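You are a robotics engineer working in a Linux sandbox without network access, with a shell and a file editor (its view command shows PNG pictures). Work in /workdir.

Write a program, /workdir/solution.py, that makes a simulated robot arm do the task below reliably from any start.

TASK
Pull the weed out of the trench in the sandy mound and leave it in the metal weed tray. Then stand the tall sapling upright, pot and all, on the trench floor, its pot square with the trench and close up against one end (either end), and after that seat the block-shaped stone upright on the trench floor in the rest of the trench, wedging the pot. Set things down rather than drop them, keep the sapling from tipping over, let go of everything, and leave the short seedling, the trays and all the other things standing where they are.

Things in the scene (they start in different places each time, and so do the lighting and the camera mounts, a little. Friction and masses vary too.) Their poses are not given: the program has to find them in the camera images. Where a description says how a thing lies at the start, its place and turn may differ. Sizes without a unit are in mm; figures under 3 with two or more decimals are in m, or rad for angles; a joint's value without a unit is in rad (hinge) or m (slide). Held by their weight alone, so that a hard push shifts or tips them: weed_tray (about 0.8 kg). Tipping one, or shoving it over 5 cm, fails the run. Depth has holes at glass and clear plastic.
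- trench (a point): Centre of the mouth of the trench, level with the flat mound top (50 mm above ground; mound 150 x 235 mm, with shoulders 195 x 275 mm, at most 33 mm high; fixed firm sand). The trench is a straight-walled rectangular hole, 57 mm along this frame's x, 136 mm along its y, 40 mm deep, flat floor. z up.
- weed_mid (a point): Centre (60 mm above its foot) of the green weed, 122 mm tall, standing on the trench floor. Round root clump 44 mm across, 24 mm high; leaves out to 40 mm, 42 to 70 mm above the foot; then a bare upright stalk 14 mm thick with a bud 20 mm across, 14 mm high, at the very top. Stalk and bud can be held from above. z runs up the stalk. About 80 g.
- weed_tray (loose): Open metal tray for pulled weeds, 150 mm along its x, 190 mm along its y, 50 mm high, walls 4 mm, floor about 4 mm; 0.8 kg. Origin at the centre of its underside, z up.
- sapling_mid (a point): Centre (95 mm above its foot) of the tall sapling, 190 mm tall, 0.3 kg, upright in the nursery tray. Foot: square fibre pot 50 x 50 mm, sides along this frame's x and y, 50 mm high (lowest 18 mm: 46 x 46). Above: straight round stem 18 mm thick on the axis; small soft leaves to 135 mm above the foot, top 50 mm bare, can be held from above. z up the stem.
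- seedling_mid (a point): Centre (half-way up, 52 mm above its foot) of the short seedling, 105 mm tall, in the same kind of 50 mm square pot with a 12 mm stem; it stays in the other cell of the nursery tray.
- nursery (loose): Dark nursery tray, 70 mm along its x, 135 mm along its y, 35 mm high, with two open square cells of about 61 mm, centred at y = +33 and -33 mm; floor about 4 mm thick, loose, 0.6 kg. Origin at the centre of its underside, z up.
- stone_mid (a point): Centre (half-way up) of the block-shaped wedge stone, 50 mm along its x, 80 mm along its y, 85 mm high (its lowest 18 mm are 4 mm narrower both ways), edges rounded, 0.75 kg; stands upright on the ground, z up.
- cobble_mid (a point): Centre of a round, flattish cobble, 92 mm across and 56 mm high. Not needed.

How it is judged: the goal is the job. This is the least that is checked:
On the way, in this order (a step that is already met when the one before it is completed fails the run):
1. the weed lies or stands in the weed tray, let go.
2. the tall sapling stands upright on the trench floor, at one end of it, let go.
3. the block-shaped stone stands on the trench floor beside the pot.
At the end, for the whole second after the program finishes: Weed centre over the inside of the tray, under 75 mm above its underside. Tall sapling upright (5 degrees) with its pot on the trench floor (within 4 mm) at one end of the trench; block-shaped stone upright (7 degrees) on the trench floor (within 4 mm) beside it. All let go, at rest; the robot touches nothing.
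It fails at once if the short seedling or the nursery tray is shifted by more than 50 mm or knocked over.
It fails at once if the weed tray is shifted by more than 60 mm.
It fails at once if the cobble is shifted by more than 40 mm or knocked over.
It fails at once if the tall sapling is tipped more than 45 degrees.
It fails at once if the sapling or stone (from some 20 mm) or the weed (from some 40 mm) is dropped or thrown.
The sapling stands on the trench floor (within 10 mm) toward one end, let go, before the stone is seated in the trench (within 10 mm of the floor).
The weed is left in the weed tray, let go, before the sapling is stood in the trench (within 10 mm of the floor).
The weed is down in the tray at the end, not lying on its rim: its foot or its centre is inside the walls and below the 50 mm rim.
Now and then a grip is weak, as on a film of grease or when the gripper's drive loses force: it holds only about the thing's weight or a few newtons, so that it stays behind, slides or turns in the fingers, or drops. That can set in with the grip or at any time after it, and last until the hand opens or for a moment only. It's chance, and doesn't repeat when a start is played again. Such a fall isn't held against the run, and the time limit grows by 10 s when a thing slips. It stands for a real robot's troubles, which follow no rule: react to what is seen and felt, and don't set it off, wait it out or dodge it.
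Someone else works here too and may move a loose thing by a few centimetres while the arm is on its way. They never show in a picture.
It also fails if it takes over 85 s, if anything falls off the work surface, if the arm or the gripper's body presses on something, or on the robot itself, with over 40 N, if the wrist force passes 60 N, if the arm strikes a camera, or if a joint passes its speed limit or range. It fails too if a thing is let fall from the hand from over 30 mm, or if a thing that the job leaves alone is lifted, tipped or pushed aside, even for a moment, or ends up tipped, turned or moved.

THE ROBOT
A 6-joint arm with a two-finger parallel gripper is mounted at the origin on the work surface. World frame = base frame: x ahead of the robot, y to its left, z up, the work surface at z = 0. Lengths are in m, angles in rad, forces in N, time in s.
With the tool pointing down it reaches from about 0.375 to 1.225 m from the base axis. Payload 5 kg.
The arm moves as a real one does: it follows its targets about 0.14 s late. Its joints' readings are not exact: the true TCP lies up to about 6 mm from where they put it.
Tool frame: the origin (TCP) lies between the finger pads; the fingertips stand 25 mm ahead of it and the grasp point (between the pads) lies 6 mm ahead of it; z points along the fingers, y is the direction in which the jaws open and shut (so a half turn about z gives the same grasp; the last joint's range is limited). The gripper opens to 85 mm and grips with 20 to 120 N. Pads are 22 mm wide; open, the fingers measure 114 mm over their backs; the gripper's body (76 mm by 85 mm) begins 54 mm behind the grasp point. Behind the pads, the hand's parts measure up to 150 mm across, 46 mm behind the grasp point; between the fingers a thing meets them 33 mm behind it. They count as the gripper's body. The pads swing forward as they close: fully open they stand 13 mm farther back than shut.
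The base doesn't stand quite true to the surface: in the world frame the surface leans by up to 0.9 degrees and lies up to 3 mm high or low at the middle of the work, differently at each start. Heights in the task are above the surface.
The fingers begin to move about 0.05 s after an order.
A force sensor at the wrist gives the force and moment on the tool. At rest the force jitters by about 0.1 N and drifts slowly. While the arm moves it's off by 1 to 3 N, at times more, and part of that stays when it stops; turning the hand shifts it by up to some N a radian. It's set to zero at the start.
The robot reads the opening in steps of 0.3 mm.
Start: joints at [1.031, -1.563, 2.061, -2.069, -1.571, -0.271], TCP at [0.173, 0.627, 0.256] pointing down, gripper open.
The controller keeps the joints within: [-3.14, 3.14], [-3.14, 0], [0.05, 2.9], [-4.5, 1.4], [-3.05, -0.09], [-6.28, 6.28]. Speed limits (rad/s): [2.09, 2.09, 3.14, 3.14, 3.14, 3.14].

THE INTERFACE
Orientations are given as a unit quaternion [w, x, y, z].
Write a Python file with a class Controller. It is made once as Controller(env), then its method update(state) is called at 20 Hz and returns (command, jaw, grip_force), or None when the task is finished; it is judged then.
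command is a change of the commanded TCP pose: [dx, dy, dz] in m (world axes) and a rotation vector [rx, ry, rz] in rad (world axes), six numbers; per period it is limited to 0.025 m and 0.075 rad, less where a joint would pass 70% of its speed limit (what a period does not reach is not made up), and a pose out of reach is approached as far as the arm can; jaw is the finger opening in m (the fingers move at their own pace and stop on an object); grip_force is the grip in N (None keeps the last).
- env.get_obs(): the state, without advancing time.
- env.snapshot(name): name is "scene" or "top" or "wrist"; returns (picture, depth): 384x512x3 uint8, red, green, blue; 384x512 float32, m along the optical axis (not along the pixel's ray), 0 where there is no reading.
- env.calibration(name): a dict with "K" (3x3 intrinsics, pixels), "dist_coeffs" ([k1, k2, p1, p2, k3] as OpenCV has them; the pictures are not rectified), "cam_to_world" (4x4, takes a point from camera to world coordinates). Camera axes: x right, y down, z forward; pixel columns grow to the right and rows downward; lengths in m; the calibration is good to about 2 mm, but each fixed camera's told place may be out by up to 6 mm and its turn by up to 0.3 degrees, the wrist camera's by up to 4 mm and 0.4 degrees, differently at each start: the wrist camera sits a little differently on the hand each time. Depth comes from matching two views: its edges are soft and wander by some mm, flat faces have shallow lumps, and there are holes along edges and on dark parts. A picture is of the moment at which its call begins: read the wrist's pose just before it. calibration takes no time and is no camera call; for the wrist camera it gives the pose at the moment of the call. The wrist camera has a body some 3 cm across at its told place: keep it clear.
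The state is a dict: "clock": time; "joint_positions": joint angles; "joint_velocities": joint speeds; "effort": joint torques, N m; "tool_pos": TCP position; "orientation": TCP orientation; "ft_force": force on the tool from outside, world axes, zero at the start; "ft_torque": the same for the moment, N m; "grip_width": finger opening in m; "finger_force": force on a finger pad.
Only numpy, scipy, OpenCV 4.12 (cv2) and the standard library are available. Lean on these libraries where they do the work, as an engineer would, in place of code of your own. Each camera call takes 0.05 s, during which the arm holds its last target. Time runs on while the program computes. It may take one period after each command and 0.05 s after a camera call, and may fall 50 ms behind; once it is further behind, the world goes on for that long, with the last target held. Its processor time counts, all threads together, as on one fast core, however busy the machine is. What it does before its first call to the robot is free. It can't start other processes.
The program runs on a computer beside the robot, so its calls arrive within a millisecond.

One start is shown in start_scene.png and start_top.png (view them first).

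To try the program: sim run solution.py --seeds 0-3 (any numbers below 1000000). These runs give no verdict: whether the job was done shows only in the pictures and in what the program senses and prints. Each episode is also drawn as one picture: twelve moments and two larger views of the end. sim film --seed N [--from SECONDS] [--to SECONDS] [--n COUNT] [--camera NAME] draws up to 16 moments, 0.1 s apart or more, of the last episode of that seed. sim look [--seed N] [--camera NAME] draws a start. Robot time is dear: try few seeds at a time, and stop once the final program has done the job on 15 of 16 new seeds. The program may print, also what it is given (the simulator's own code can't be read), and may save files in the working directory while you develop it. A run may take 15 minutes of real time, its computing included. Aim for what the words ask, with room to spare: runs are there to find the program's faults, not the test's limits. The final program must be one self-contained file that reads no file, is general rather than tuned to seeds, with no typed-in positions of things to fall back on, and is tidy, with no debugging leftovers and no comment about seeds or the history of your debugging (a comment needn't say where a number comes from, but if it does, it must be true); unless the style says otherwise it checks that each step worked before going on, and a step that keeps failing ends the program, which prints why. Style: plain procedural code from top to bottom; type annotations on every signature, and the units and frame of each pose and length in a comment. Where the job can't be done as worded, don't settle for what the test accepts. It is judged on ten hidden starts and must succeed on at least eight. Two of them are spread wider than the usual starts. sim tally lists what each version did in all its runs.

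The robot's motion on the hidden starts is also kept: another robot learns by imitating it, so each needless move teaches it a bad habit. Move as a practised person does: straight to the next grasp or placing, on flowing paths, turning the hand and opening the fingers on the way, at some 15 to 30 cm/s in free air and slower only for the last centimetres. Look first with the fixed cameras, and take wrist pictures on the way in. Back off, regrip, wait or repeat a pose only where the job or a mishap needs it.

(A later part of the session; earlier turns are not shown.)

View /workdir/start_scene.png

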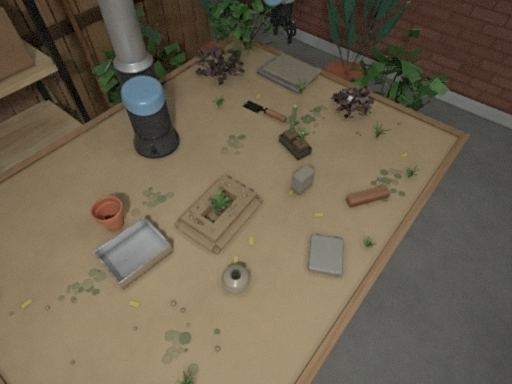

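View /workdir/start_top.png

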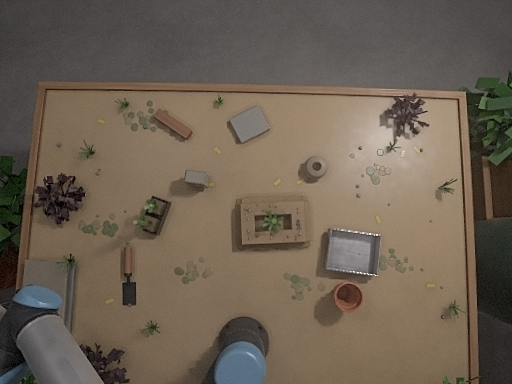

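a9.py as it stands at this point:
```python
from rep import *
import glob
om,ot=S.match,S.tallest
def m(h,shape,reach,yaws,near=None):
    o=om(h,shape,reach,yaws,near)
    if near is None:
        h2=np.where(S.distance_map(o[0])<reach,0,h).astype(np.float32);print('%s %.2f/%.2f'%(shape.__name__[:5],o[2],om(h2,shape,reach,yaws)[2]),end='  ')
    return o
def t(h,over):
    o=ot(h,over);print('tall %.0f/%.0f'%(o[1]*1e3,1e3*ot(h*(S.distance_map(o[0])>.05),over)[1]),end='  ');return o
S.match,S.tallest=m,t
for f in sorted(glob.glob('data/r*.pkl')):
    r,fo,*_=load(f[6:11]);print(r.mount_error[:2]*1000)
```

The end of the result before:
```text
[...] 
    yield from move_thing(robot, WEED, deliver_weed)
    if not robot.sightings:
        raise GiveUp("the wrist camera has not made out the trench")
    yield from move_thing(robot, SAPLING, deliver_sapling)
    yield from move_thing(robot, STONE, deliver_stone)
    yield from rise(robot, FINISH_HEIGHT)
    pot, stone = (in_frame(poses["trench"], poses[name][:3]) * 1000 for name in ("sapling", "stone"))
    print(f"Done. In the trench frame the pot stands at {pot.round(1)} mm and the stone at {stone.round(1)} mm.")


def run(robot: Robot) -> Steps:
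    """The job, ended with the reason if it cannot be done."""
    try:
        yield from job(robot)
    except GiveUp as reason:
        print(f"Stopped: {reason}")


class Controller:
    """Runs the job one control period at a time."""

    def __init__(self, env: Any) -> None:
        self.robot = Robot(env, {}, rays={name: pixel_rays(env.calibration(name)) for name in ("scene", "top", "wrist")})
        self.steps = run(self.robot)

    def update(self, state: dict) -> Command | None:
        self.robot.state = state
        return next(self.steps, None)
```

```bash
cd /workdir; wc -l solution.py; grep -o "^def [a-z_]*" solution.py | sort | uniq -d; sed -n '108,470p' solution.py; python3 - <<'E'
import pickle,glob,numpy as np
for f in sorted(glob.glob('data/r*.pkl')):
    log,_=pickle.load(open(f,'rb'));F=np.array([l[0]['ft_force'] for l in log]);P=np.array([l[0]['tool_pos'] for l in log]);V=np.diff(P,axis=0,prepend=P[:1])*20
    o={}
    for i in range(12,len(F)):
        e=np.linalg.norm(F[i]-np.median(F[i-11:i+1],axis=0))
        if V[i,2]<-.035 and log[i][4]:k=log[i][4]+('_fast' if np.linalg.norm(V[i,:2])>.03 else '');o[k]=max(o.get(k,0),round(float(e),1))
    print(f,o)
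E
```

```text
1089 solution.py
class GiveUp(Exception):
    """The job cannot go on."""


# ---------------------------------------------------------------- poses

def attitude(pose: Array) -> Rotation:
    """Rotation of one pose or of a row of poses."""
    return Rotation.from_rotvec(pose[..., 3:] * [1, 1, 0]) * Rotation.from_rotvec(pose[..., 3:] * [0, 0, 1])


def nearest(angle: float, step: float, wanted: float) -> float:
    """The angle, plus whole steps, that is closest to the wanted one (rad)."""
    return angle + step * round((wanted - angle) / step)


def to_pose(position: Array, rotation: Rotation, near_yaw: float) -> Array:
    """Pose from a position (m) and a rotation, with its yaw (rad) unwrapped to near_yaw."""
    _, _, z, w = rotation.as_quat()
    yaw = 2 * np.arctan2(z, w)
    tilt = (rotation * Rotation.from_rotvec([0, 0, -yaw])).as_rotvec()
    return np.r_[position, tilt[:2], nearest(yaw, 2 * np.pi, near_yaw)]


def compose(pose: Array, local: Array) -> Array:
    """A pose given in the frame of another pose, expressed in that one's parent frame."""
    turn = attitude(pose)
    return to_pose(pose[:3] + turn.apply(local[:3]), turn * attitude(local), pose[5] + local[5])


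def inverse(pose: Array) -> Array:
    """Pose of the parent frame in the frame of the pose."""
    back = attitude(pose).inv()
    return to_pose(-back.apply(pose[:3]), back, -pose[5])


def moved(pose: Array, x: float = 0.0, y: float = 0.0, z: float = 0.0, yaw: float = 0.0) -> Array:
    """The pose shifted (m) and turned (rad) in its own frame."""
    return compose(pose, np.array([x, y, z, 0.0, 0.0, yaw]))


def in_frame(pose: Array, points: Array) -> Array:
    """World points (m) in the frame of the pose."""
    return (points - pose[:3].astype(np.float32)) @ attitude(pose).as_matrix().astype(np.float32)


def hand_pose(state: dict, near_yaw: float) -> Array:
    """Measured hand pose, world."""
    tool = Rotation.from_quat(state["orientation"], scalar_first=True)
    return to_pose(state["tool_pos"], tool * Rotation.from_rotvec([np.pi, 0, 0]), near_yaw)


def standing(robot: Robot, xy: Array, height: float, yaw: float) -> Array:
    """World pose square to the ground at world xy (m), a height (m) above it."""
    a, b, c = robot.ground
    return np.array([xy[0], xy[1], a * xy[0] + b * xy[1] + c + height, b, -a, yaw])


def above_ground(robot: Robot, points: Array) -> Array:
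    """Height (m) of world points or poses over the ground."""
    a, b, c = robot.ground.tolist()
    return points[..., 2] - (a * points[..., 0] + b * points[..., 1] + c)


# ---------------------------------------------------------------- seeing

def pixel_rays(calibration: dict) -> Array:
    """Camera-frame ray of every pixel, scaled to depth 1."""
    rows, columns = np.mgrid[:384, :512].astype(np.float32)
    pixels = np.dstack([columns, rows]).reshape(-1, 1, 2)
    flat = cv2.undistortPoints(pixels, calibration["K"], calibration["dist_coeffs"]).reshape(-1, 2)
    return np.c_[flat, np.ones(len(flat), np.float32)]


def snapshot(robot: Robot, camera: str) -> tuple[Array, Array, Array]:
    """World points (m) of one picture, their colours, and the camera's world position (m)."""
    to_world = robot.env.calibration(camera)["cam_to_world"].astype(np.float32)
    picture, depth = robot.env.snapshot(camera)
    valid = np.flatnonzero(depth > 0)
    scale = robot.depth_scale if camera == "wrist" else 1.0
    points = robot.rays[camera].take(valid, axis=0) * (depth.ravel()[valid, None] * scale)
    return points @ to_world[:3, :3].T + to_world[:3, 3], picture.reshape(-1, 3).take(valid, axis=0), to_world[:3, 3]


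def fit_plane(points: Array, plane: Array, tolerances: tuple[float, ...]) -> Array:
    """Refine (a, b, c) of z = a x + b y + c on the points within ever tighter tolerances (m)."""
    design = np.c_[points[:, :2], np.ones(len(points))]
    for tolerance in tolerances:
        close = np.abs(design @ plane - points[:, 2]) < tolerance
        if close.sum() > 100:
            plane = np.linalg.lstsq(design[close], points[close, 2], rcond=None)[0]
    return plane


def look(robot: Robot) -> View:
    """Take a wrist picture, and bring the ground plane up to date with it."""
    state = robot.env.get_obs()
    hand = hand_pose(state, robot.pose[5])
    points, colours, eye = snapshot(robot, "wrist")
    error = attitude(hand).apply(robot.mount_error).astype(np.float32)
    points, eye = points - error, eye - error
    local = in_frame(hand, points)
    on_hand = (local[:, 2] > -0.032) & (np.abs(local[:, 0]) < 0.03) & (np.abs(local[:, 1]) > state["grip_width"] / 2 - 0.004)
    sample = points[::37]
    counts, edges = np.histogram(above_ground(robot, sample), bins=20, range=(-0.02, 0.02))
    lifted = robot.ground + [0, 0, edges[counts.argmax()] + 0.001]
    if counts.max() > 200:
        robot.ground = fit_plane(sample, lifted, (0.004, 0.002, 0.0015))
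    return View(points, colours, eye, hand, on_hand)


def measure_mount(robot: Robot) -> None:
    """Find the wrist camera's offset along hand x and y from where it sees the open pads."""
    local = in_frame(robot.pose, snapshot(robot, "wrist")[0])
    pads = local[(np.abs(local[:, 2] - 0.003) < 0.009) & (np.abs(local[:, 0]) < 0.025)]
    half = robot.state["grip_width"] / 2
    faces = pads[(np.abs(pads[:, 0]) < 0.005) & (np.abs(np.abs(pads[:, 1]) - half) < 0.007), 1]
    if min((faces > 0).sum(), (faces < 0).sum()) < 20:
        return
    y = (np.median(faces[faces > 0]) + np.median(faces[faces < 0])) / 2
    edges = pads[(np.abs(np.abs(pads[:, 1] - y) - half - 0.004) < 0.002) & (pads[:, 0] > 0), 0]
    x = np.median(edges) - 0.011 if len(edges) > 20 else 0.0
    robot.mount_error = np.clip([x, y, 0.0], -0.005, 0.005)


def cell_of(xy: Array) -> tuple[Array, Array]:
    """Map indices of world xy (m)."""
    index = np.clip(((xy - MAP_ORIGIN) / CELL).astype(int), 0, np.array(MAP_SHAPE) - 1)
    return index[..., 0], index[..., 1]


def centre_of(row: int, column: int) -> Array:
    """World xy (m) of a map cell."""
    return MAP_ORIGIN + (np.array([row, column]) + 0.5) * CELL


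def distance_map(xy: Array) -> Array:
    """Distance (m) of every map cell from world xy."""
    rows, columns = np.ogrid[:MAP_SHAPE[0], :MAP_SHAPE[1]]
    corner = centre_of(0, 0) - xy
    return np.hypot(corner[0] + rows * CELL, corner[1] + columns * CELL)


def height_map(robot: Robot, points: Array) -> Array:
    """Greatest height (m) above the ground in each cell; -1 where nothing was seen."""
    heights = np.full(MAP_SHAPE, -1, np.float32)
    flat = np.ravel_multi_index(cell_of(points[:, :2]), MAP_SHAPE)
    np.maximum.at(heights.reshape(-1), flat, np.maximum(above_ground(robot, points), 0).astype(np.float32))
    heights[[0, -1]] = heights[:, [0, -1]] = -1  # the border collects all that lies outside
    return heights


def mound_shape(x: Array, y: Array) -> tuple[Array, Array]:
    """Height (m) at |x|, |y| (m) from the mound's centre, and where that is certain."""
    height = np.where((x < 0.1175) & (y < 0.075), 0.05, np.where((x < 0.135) & (y < 0.095), 0.025, 0.0))
    return height, ((x > 0.075) | (y > 0.035)) & (x < 0.155) & (y < 0.115)


def stone_shape(x: Array, y: Array) -> tuple[Array, Array]:
    """The same for the stone."""
    outside = np.maximum(x - 0.040, y - 0.025)
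    return np.where(outside < 0, STONE.height, 0.0), (outside < 0) | (np.abs(outside - 0.02) < 0.008)


def nursery_shape(x: Array, y: Array) -> tuple[Array, Array]:
    """The same for the nursery tray, up to its rim."""
    outside = np.maximum(x - 0.068, y - 0.036)
    return np.where(outside < 0, 0.03, 0.0), outside < 0.02


def tray_shape(x: Array, y: Array) -> tuple[Array, Array]:
    """The same for the tray, whose thin walls look low and thick in depth pictures."""
    outside = np.maximum(x - 0.093, y - 0.073)
    return np.where(np.abs(outside) < 0.007, 0.025, np.where(outside < 0, 0.006, 0.0)), outside < 0.02


def match(heights: Array, shape: Callable, reach: float, yaws: Array,
          near: Array | None = None) -> tuple[Array, float, float]:
    """Best fit of a shape (within reach m of its centre) to a map, anywhere or near world xy.

    Returns world xy (m), yaw (rad) and the misfit: 0 is perfect, 1 is bare ground.
    """
    n = int(reach / CELL)
    low = np.zeros(2, int)
    if near is not None:
        low = np.maximum(np.array(cell_of(near)) - n - 12, 0)
        heights = heights[low[0]:low[0] + 2 * n + 25, low[1]:low[1] + 2 * n + 25]
    unseen, seen = (heights < 0).astype(np.float32), np.maximum(heights, 0)
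    u, v = np.mgrid[-n:n + 1, -n:n + 1] * CELL
    fits = []
    for yaw in yaws:
        model, certain = shape(np.abs(u * np.cos(yaw) + v * np.sin(yaw)), np.abs(v * np.cos(yaw) - u * np.sin(yaw)))
        model, certain = (model * certain).astype(np.float32), certain.astype(np.float32)
        excess = (cv2.matchTemplate(seen ** 2, certain, cv2.TM_CCORR)
                  - 2 * cv2.matchTemplate(seen, model, cv2.TM_CCORR)
                  - 0.4 * cv2.matchTemplate(unseen, model ** 2, cv2.TM_CCORR))
        least, _, (column, row), _ = cv2.minMaxLoc(excess)
        fits.append((centre_of(low[0] + row + n, low[1] + column + n), yaw, 1 + least / (model ** 2).sum()))
    return min(fits, key=lambda fit: fit[2])


def tallest(heights: Array, over: float) -> tuple[Array, float]:
    """World xy (m) at which the map rises most over a height (m), and by how much (m, smoothed)."""
    _, rise, _, (column, row) = cv2.minMaxLoc(cv2.GaussianBlur(np.maximum(heights - over, 0), (0, 0), 1.2))
    return centre_of(row, column), rise


def thickest(robot: Robot, points: Array, cells: int) -> Array:
    """World xy (m) of the square of so many map cells that world points cover best."""
    covered = (height_map(robot, points) >= 0).astype(np.float32)
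    column, row = cv2.minMaxLoc(cv2.blur(covered, (cells, cells)))[3]
    return centre_of(row, column)


def fixed_maps(robot: Robot) -> tuple[Array, Array]:
    """Height maps from the two fixed cameras, the arm left out: best view, and highest seen."""
    maps = []
    for camera in ("scene", "top"):
        points = snapshot(robot, camera)[0]
        sample = points[::23]
        sample = sample[(np.abs(sample[:, 0] - 0.55) < 0.35) & (np.abs(sample[:, 1]) < 0.55)]
        robot.ground = fit_plane(sample, np.zeros(3), (0.03, 0.012, 0.007, 0.005))
        heights = height_map(robot, points)
        heights[cv2.dilate((heights > 0.23).astype(np.uint8), np.ones((5, 5))) > 0] = -1
        maps.append(heights)
    scene, top = maps
    return np.where(top >= 0, top, scene), np.maximum(top, scene)


def survey(robot: Robot) -> dict[str, Array]:
    """Rough world poses of the trench, tray, weed, sapling and stone, from the fixed cameras."""
    heights, highest = fixed_maps(robot)
    yaws = np.radians(np.arange(0, 180, 7.5))
    found = {}
    for name, shape, reach, ceiling, floor, worst in (("trench", mound_shape, 0.19, 0.1, TRENCH_FLOOR, 0.2),
                                                      ("tray", tray_shape, 0.15, 0.03, TRAY_FLOOR, 0.7),
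                                                      ("stone", stone_shape, 0.085, 0.2, 0.0, 0.25)):
        xy, yaw, misfit = match(np.minimum(heights, ceiling), shape, reach, yaws)
        if misfit > worst:
            raise GiveUp(f"the fixed cameras do not show the {name}")
        found[name] = standing(robot, xy, floor, yaw)
    from_trench = distance_map(found["trench"][:2])
    in_reach = distance_map(np.zeros(2)) > 0.33
    on_table = cv2.blur((np.abs(heights - 0.005) < 0.008).astype(np.float32), (41, 41)) > 0.45
    for name, region, over, floor in (("weed", from_trench < 0.065, 0.085, TRENCH_FLOOR),
                                      ("sapling", on_table & in_reach & (from_trench > 0.1), 0.13, NURSERY_FLOOR)):
        xy, rise = tallest(highest * region, over)
        if rise < 0.004:
            raise GiveUp(f"the fixed cameras do not show the {name}")
        found[name] = standing(robot, xy, floor, 0.0)
    around = np.where(distance_map(found["sapling"][:2]) < 0.125, np.minimum(heights, 0.03), 0)
    found["sapling"][5] = match(around, nursery_shape, 0.105, yaws, found["sapling"][:2])[1]
    robot.heights = np.clip(cv2.medianBlur(heights, 3), 0, MAP_CEILING)
    return found


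def fit_rectangle(view: View, frame: Array, level: float, half: tuple[float, float], yaws: Array,
                  slack: float, hole: bool = False) -> Array | None:
    """Fit the outline of a flat top (or of a hole in one) at a level (m) of a world frame.

    The search starts at the frame's origin from the best of the yaws (rad), and may go some
    slack (m) from it.  Returns the frame moved onto the outline, or None if it does not fit.
    """
    points, eye = in_frame(frame, view.points), in_frame(frame, view.eye)
    step = 0.004  # m below the level at which a point is off the top
    points = points[(points[:, 2] < level + step) & ~view.on_hand]
    on_top = points[:, 2] > level - step
    # A lower point shows that its ray passed the level outside the top.
    along = np.where(on_top, 1, (level - step - eye[2]) / (points[:, 2] - eye[2]))
    x, y = (eye[axis] + (points[:, axis] - eye[axis]) * along for axis in (0, 1))
    close = np.hypot(x, y) < np.hypot(*half) + slack + 0.005
    x, y, side = x[close], y[close], np.where(on_top[close] != hole, -1.0, 1.0)

    # A fit is x, y, yaw, and how far soft or rounded edges shrink the outline.
    def outside(fit: Array, chosen: Array | slice) -> Array:
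        """Distance (m) of the chosen points outside the outline."""
        dx, dy, cos, sin = x[chosen] - fit[0], y[chosen] - fit[1], np.cos(fit[2]), np.sin(fit[2])
        return np.maximum(np.abs(dx * cos + dy * sin) - half[0], np.abs(dy * cos - dx * sin) - half[1]) + fit[3]

    def misfit(fit: Array, chosen: Array, softness: float) -> Array:
        """How far each chosen point is on the wrong side, with an edge blurred by a softness (m)."""
        return np.r_[np.tanh(outside(fit, chosen) / softness) - side[chosen], fit[3] / 0.0004]

    sparse = np.arange(0, len(x), 1 + len(x) // 3000)
    best = min((np.array([0.0, 0.0, yaw, 0.0]) for yaw in yaws), key=lambda fit: np.sum(misfit(fit, sparse, 0.002) ** 2))
    for band, softness in ((slack + 0.004, slack / 2), (0.004, 0.0012)):
        chosen = np.flatnonzero(np.abs(outside(best, slice(None))) < band)
        chosen = chosen[::1 + len(chosen) // 2500]
        if min((side[chosen] > 0).sum(), (side[chosen] < 0).sum()) < 60:
            return None
        best = least_squares(misfit, best, args=(chosen, softness), x_scale=[0.001, 0.001, 0.03, 0.001],
                             method="lm", ftol=1e-4, max_nfev=40).x
    if np.mean(np.abs(misfit(best, chosen, softness)) > 1) > 0.2 or abs(best[3]) > 0.004:
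        return None
    return moved(frame, best[0], best[1], yaw=best[2])


def find_tip(view: View, frame: Array, kind: Kind) -> Array | None:
    """World pose of an upright plant that stands about level with a world frame, and near it."""
    points = in_frame(frame, view.points)
    points = points[(points[:, 2] > kind.height - 0.012) & ~view.on_hand]
    points = points[(np.hypot(points[:, 0], points[:, 1]) < 0.07) & (points[:, 2] < kind.height + 0.025)]
    if len(points) < 60:
        return None
    points = points[np.hypot(*(points[:, :2] - np.median(points[:, :2], axis=0)).T) < 0.02]
    if len(points) < 60:
        return None
    cap = points[points[:, 2] > np.percentile(points[:, 2], 85) - 0.003]
    low, high = np.percentile(cap[:, :2], [5, 95], axis=0)
    rise = np.median(cap[:, 2]) - kind.height
    if abs(rise) > 0.008 or np.any(np.abs(high - low - 0.8 * kind.width) > 0.4 * kind.width):
        return None
    return moved(frame, *(low + high) / 2, rise)


def find_block(view: View, frame: Array) -> Array | None:
    """World pose of the upright stone that stands about level with a world frame, and near it."""
    points = in_frame(frame, view.points)
    points = points[(np.abs(points[:, 2] - STONE.height) < 0.009) & ~view.on_hand]
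    centre = np.zeros(3)
    for radius in (0.085, 0.06, 0.052):
        top = points[np.hypot(*(points[:, :2] - centre[:2]).T) < radius]
        if len(top) < 500:
            return None
        centre = np.median(top, axis=0)
    frame = moved(frame, centre[0], centre[1], centre[2] - STONE.height)
    return fit_rectangle(view, frame, STONE.height, STONE.half, np.radians(np.arange(-90, 90, 9)), 0.01)


def find_stalk(robot: Robot, view: View, near: Array, radius: float) -> Array | None:
    """World pose of the fallen weed within a radius (m) of world xy, from its green parts."""
    red, green, blue = view.colours.T.astype(np.float32)
    points = view.points[(green > 1.1 * red) & (green > 1.2 * blue) & ~view.on_hand]
    points = points[(above_ground(robot, points) > 0.007) & (np.linalg.norm(points[:, :2] - near, axis=1) < radius)
                    & (np.linalg.norm(points[:, :2] - robot.poses["sapling"][:2], axis=1) > 0.11)]
    if len(points) < 300:
        return None
    points = points[np.linalg.norm(points[:, :2] - thickest(robot, points, 9), axis=1) < 0.08]
    points = points[np.unique(np.round(points / 0.002), axis=0, return_index=True)[1]]
    # The stalk is the longest well-filled straight strip.
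    strips = []
    for yaw in np.radians(np.arange(0, 180, 3)):
        along, across = np.array([[np.cos(yaw), np.sin(yaw)], [-np.sin(yaw), np.cos(yaw)]]) @ points[:, :2].T
        counts = np.convolve(np.bincount(((across - across.min()) / 0.002).astype(int)), np.ones(7))
        inside = np.abs(across - across.min() - (counts.argmax() - 2.5) * 0.002) < 0.009
        strips.append((counts.max() * along[inside].var(), yaw, along, inside))
    _, yaw, along, on_stalk = max(strips, key=lambda strip: strip[0])
    if on_stalk.all():
        return None
    if np.mean(np.percentile(along[on_stalk], [1, 99])) < np.median(along[~on_stalk]):  # leaves are far from the bud
        yaw, along = yaw - np.pi, -along
    held = points[on_stalk & (np.abs(along - np.percentile(along[on_stalk], 99) + 0.032) < 0.008)]
    if len(held) < 15:
        return None
    top = np.percentile(above_ground(robot, held), 80)
    return standing(robot, held[:, :2].mean(axis=0), top - FALLEN_WEED.height, yaw)


def find(robot: Robot, view: View, kind: Kind, guess: Array, floor: float) -> Array | None:
    """World pose of a thing near a guessed one, its foot about a floor's height (m) above the ground.

    Of the yaws that look alike, it has the nearest to the guess.
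    """
data/r02418.pkl {'weed_fast': 2.0, 'weed': 1.6, 'sapling_fast': 2.5, 'sapling': 1.3, 'stone_fast': 1.2, 'stone': 1.1}
data/r03960.pkl {'weed_fast': 1.1, 'weed': 1.0, 'sapling_fast': 2.3, 'sapling': 1.2, 'stone_fast': 1.5, 'stone': 1.4}
data/r12161.pkl {'weed_fast': 1.6, 'weed': 1.9, 'sapling_fast': 2.2, 'sapling': 1.5, 'stone_fast': 2.5, 'stone': 1.6}
data/r20047.pkl {'weed_fast': 1.8, 'weed': 1.0}
data/r21334.pkl {'weed_fast': 2.2, 'weed': 1.2, 'sapling_fast': 2.7, 'sapling': 1.1, 'stone_fast': 1.7, 'stone': 1.5}
data/r28899.pkl {'weed_fast': 2.6, 'weed': 0.8, 'sapling_fast': 1.9, 'sapling': 3.2, 'stone_fast': 1.7, 'stone': 6.2}
data/r30172.pkl {'weed_fast': 2.0, 'weed': 1.8, 'sapling_fast': 2.6, 'sapling': 0.9, 'stone_fast': 2.5, 'stone': 1.4}
data/r35219.pkl {'weed_fast': 1.3, 'weed': 1.3, 'sapling_fast': 2.3, 'sapling': 1.3, 'stone_fast': 1.4, 'stone': 1.1}
data/r40675.pkl {'weed_fast': 3.1, 'weed': 1.3, 'sapling_fast': 3.0, 'sapling': 2.3, 'stone_fast': 3.3, 'stone': 7.3}
data/r44544.pkl {'weed_fast': 2.6, 'weed': 1.3, 'sapling_fast': 2.4, 'sapling': 2.3, 'stone_fast': 2.7, 'stone': 1.1}
data/r46246.pkl {'weed_fast': 2.8, 'weed': 1.4, 'sapling_fast': 2.9, 'sapling': 1.5, 'stone_fast': 2.0, 'stone': 1.1}
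data/r50538.pkl {'weed_fast': 1.8, 'weed': 1.5, 'sapling_fast': 2.2, 'sapling': 1.4, 'stone_fast': 2.8, 'stone': 1.2}
data/r53193.pkl {'weed_fast': 2.7, 'weed': 1.7, 'sapling_fast': 2.1, 'sapling': 2.9, 'stone_fast': 2.4, 'stone': 0.8}
data/r54240.pkl {'weed_fast': 2.2, 'weed': 1.7}
data/r57075.pkl {'weed_fast': 1.4, 'weed': 1.2, 'sapling_fast': 1.9, 'sapling': 1.2, 'stone_fast': 2.7, 'stone': 1.4}
data/r65473.pkl {}
data/r72219.pkl {'weed_fast': 1.8, 'weed': 1.5, 'sapling_fast': 1.6, 'sapling': 6.1}
data/r80810.pkl {'weed_fast': 1.8, 'weed': 2.0, 'sapling_fast': 2.3, 'sapling': 1.6, 'stone_fast': 2.8, 'stone': 1.1}
data/r84000.pkl {'weed_fast': 3.4, 'weed': 1.9, 'sapling_fast': 2.8, 'sapling': 1.4, 'stone_fast': 1.3, 'stone': 1.1}
data/r89743.pkl {'weed_fast': 2.2, 'weed': 2.0, 'sapling_fast': 2.9, 'sapling': 1.6, 'stone_fast': 1.6, 'stone': 1.5}
```

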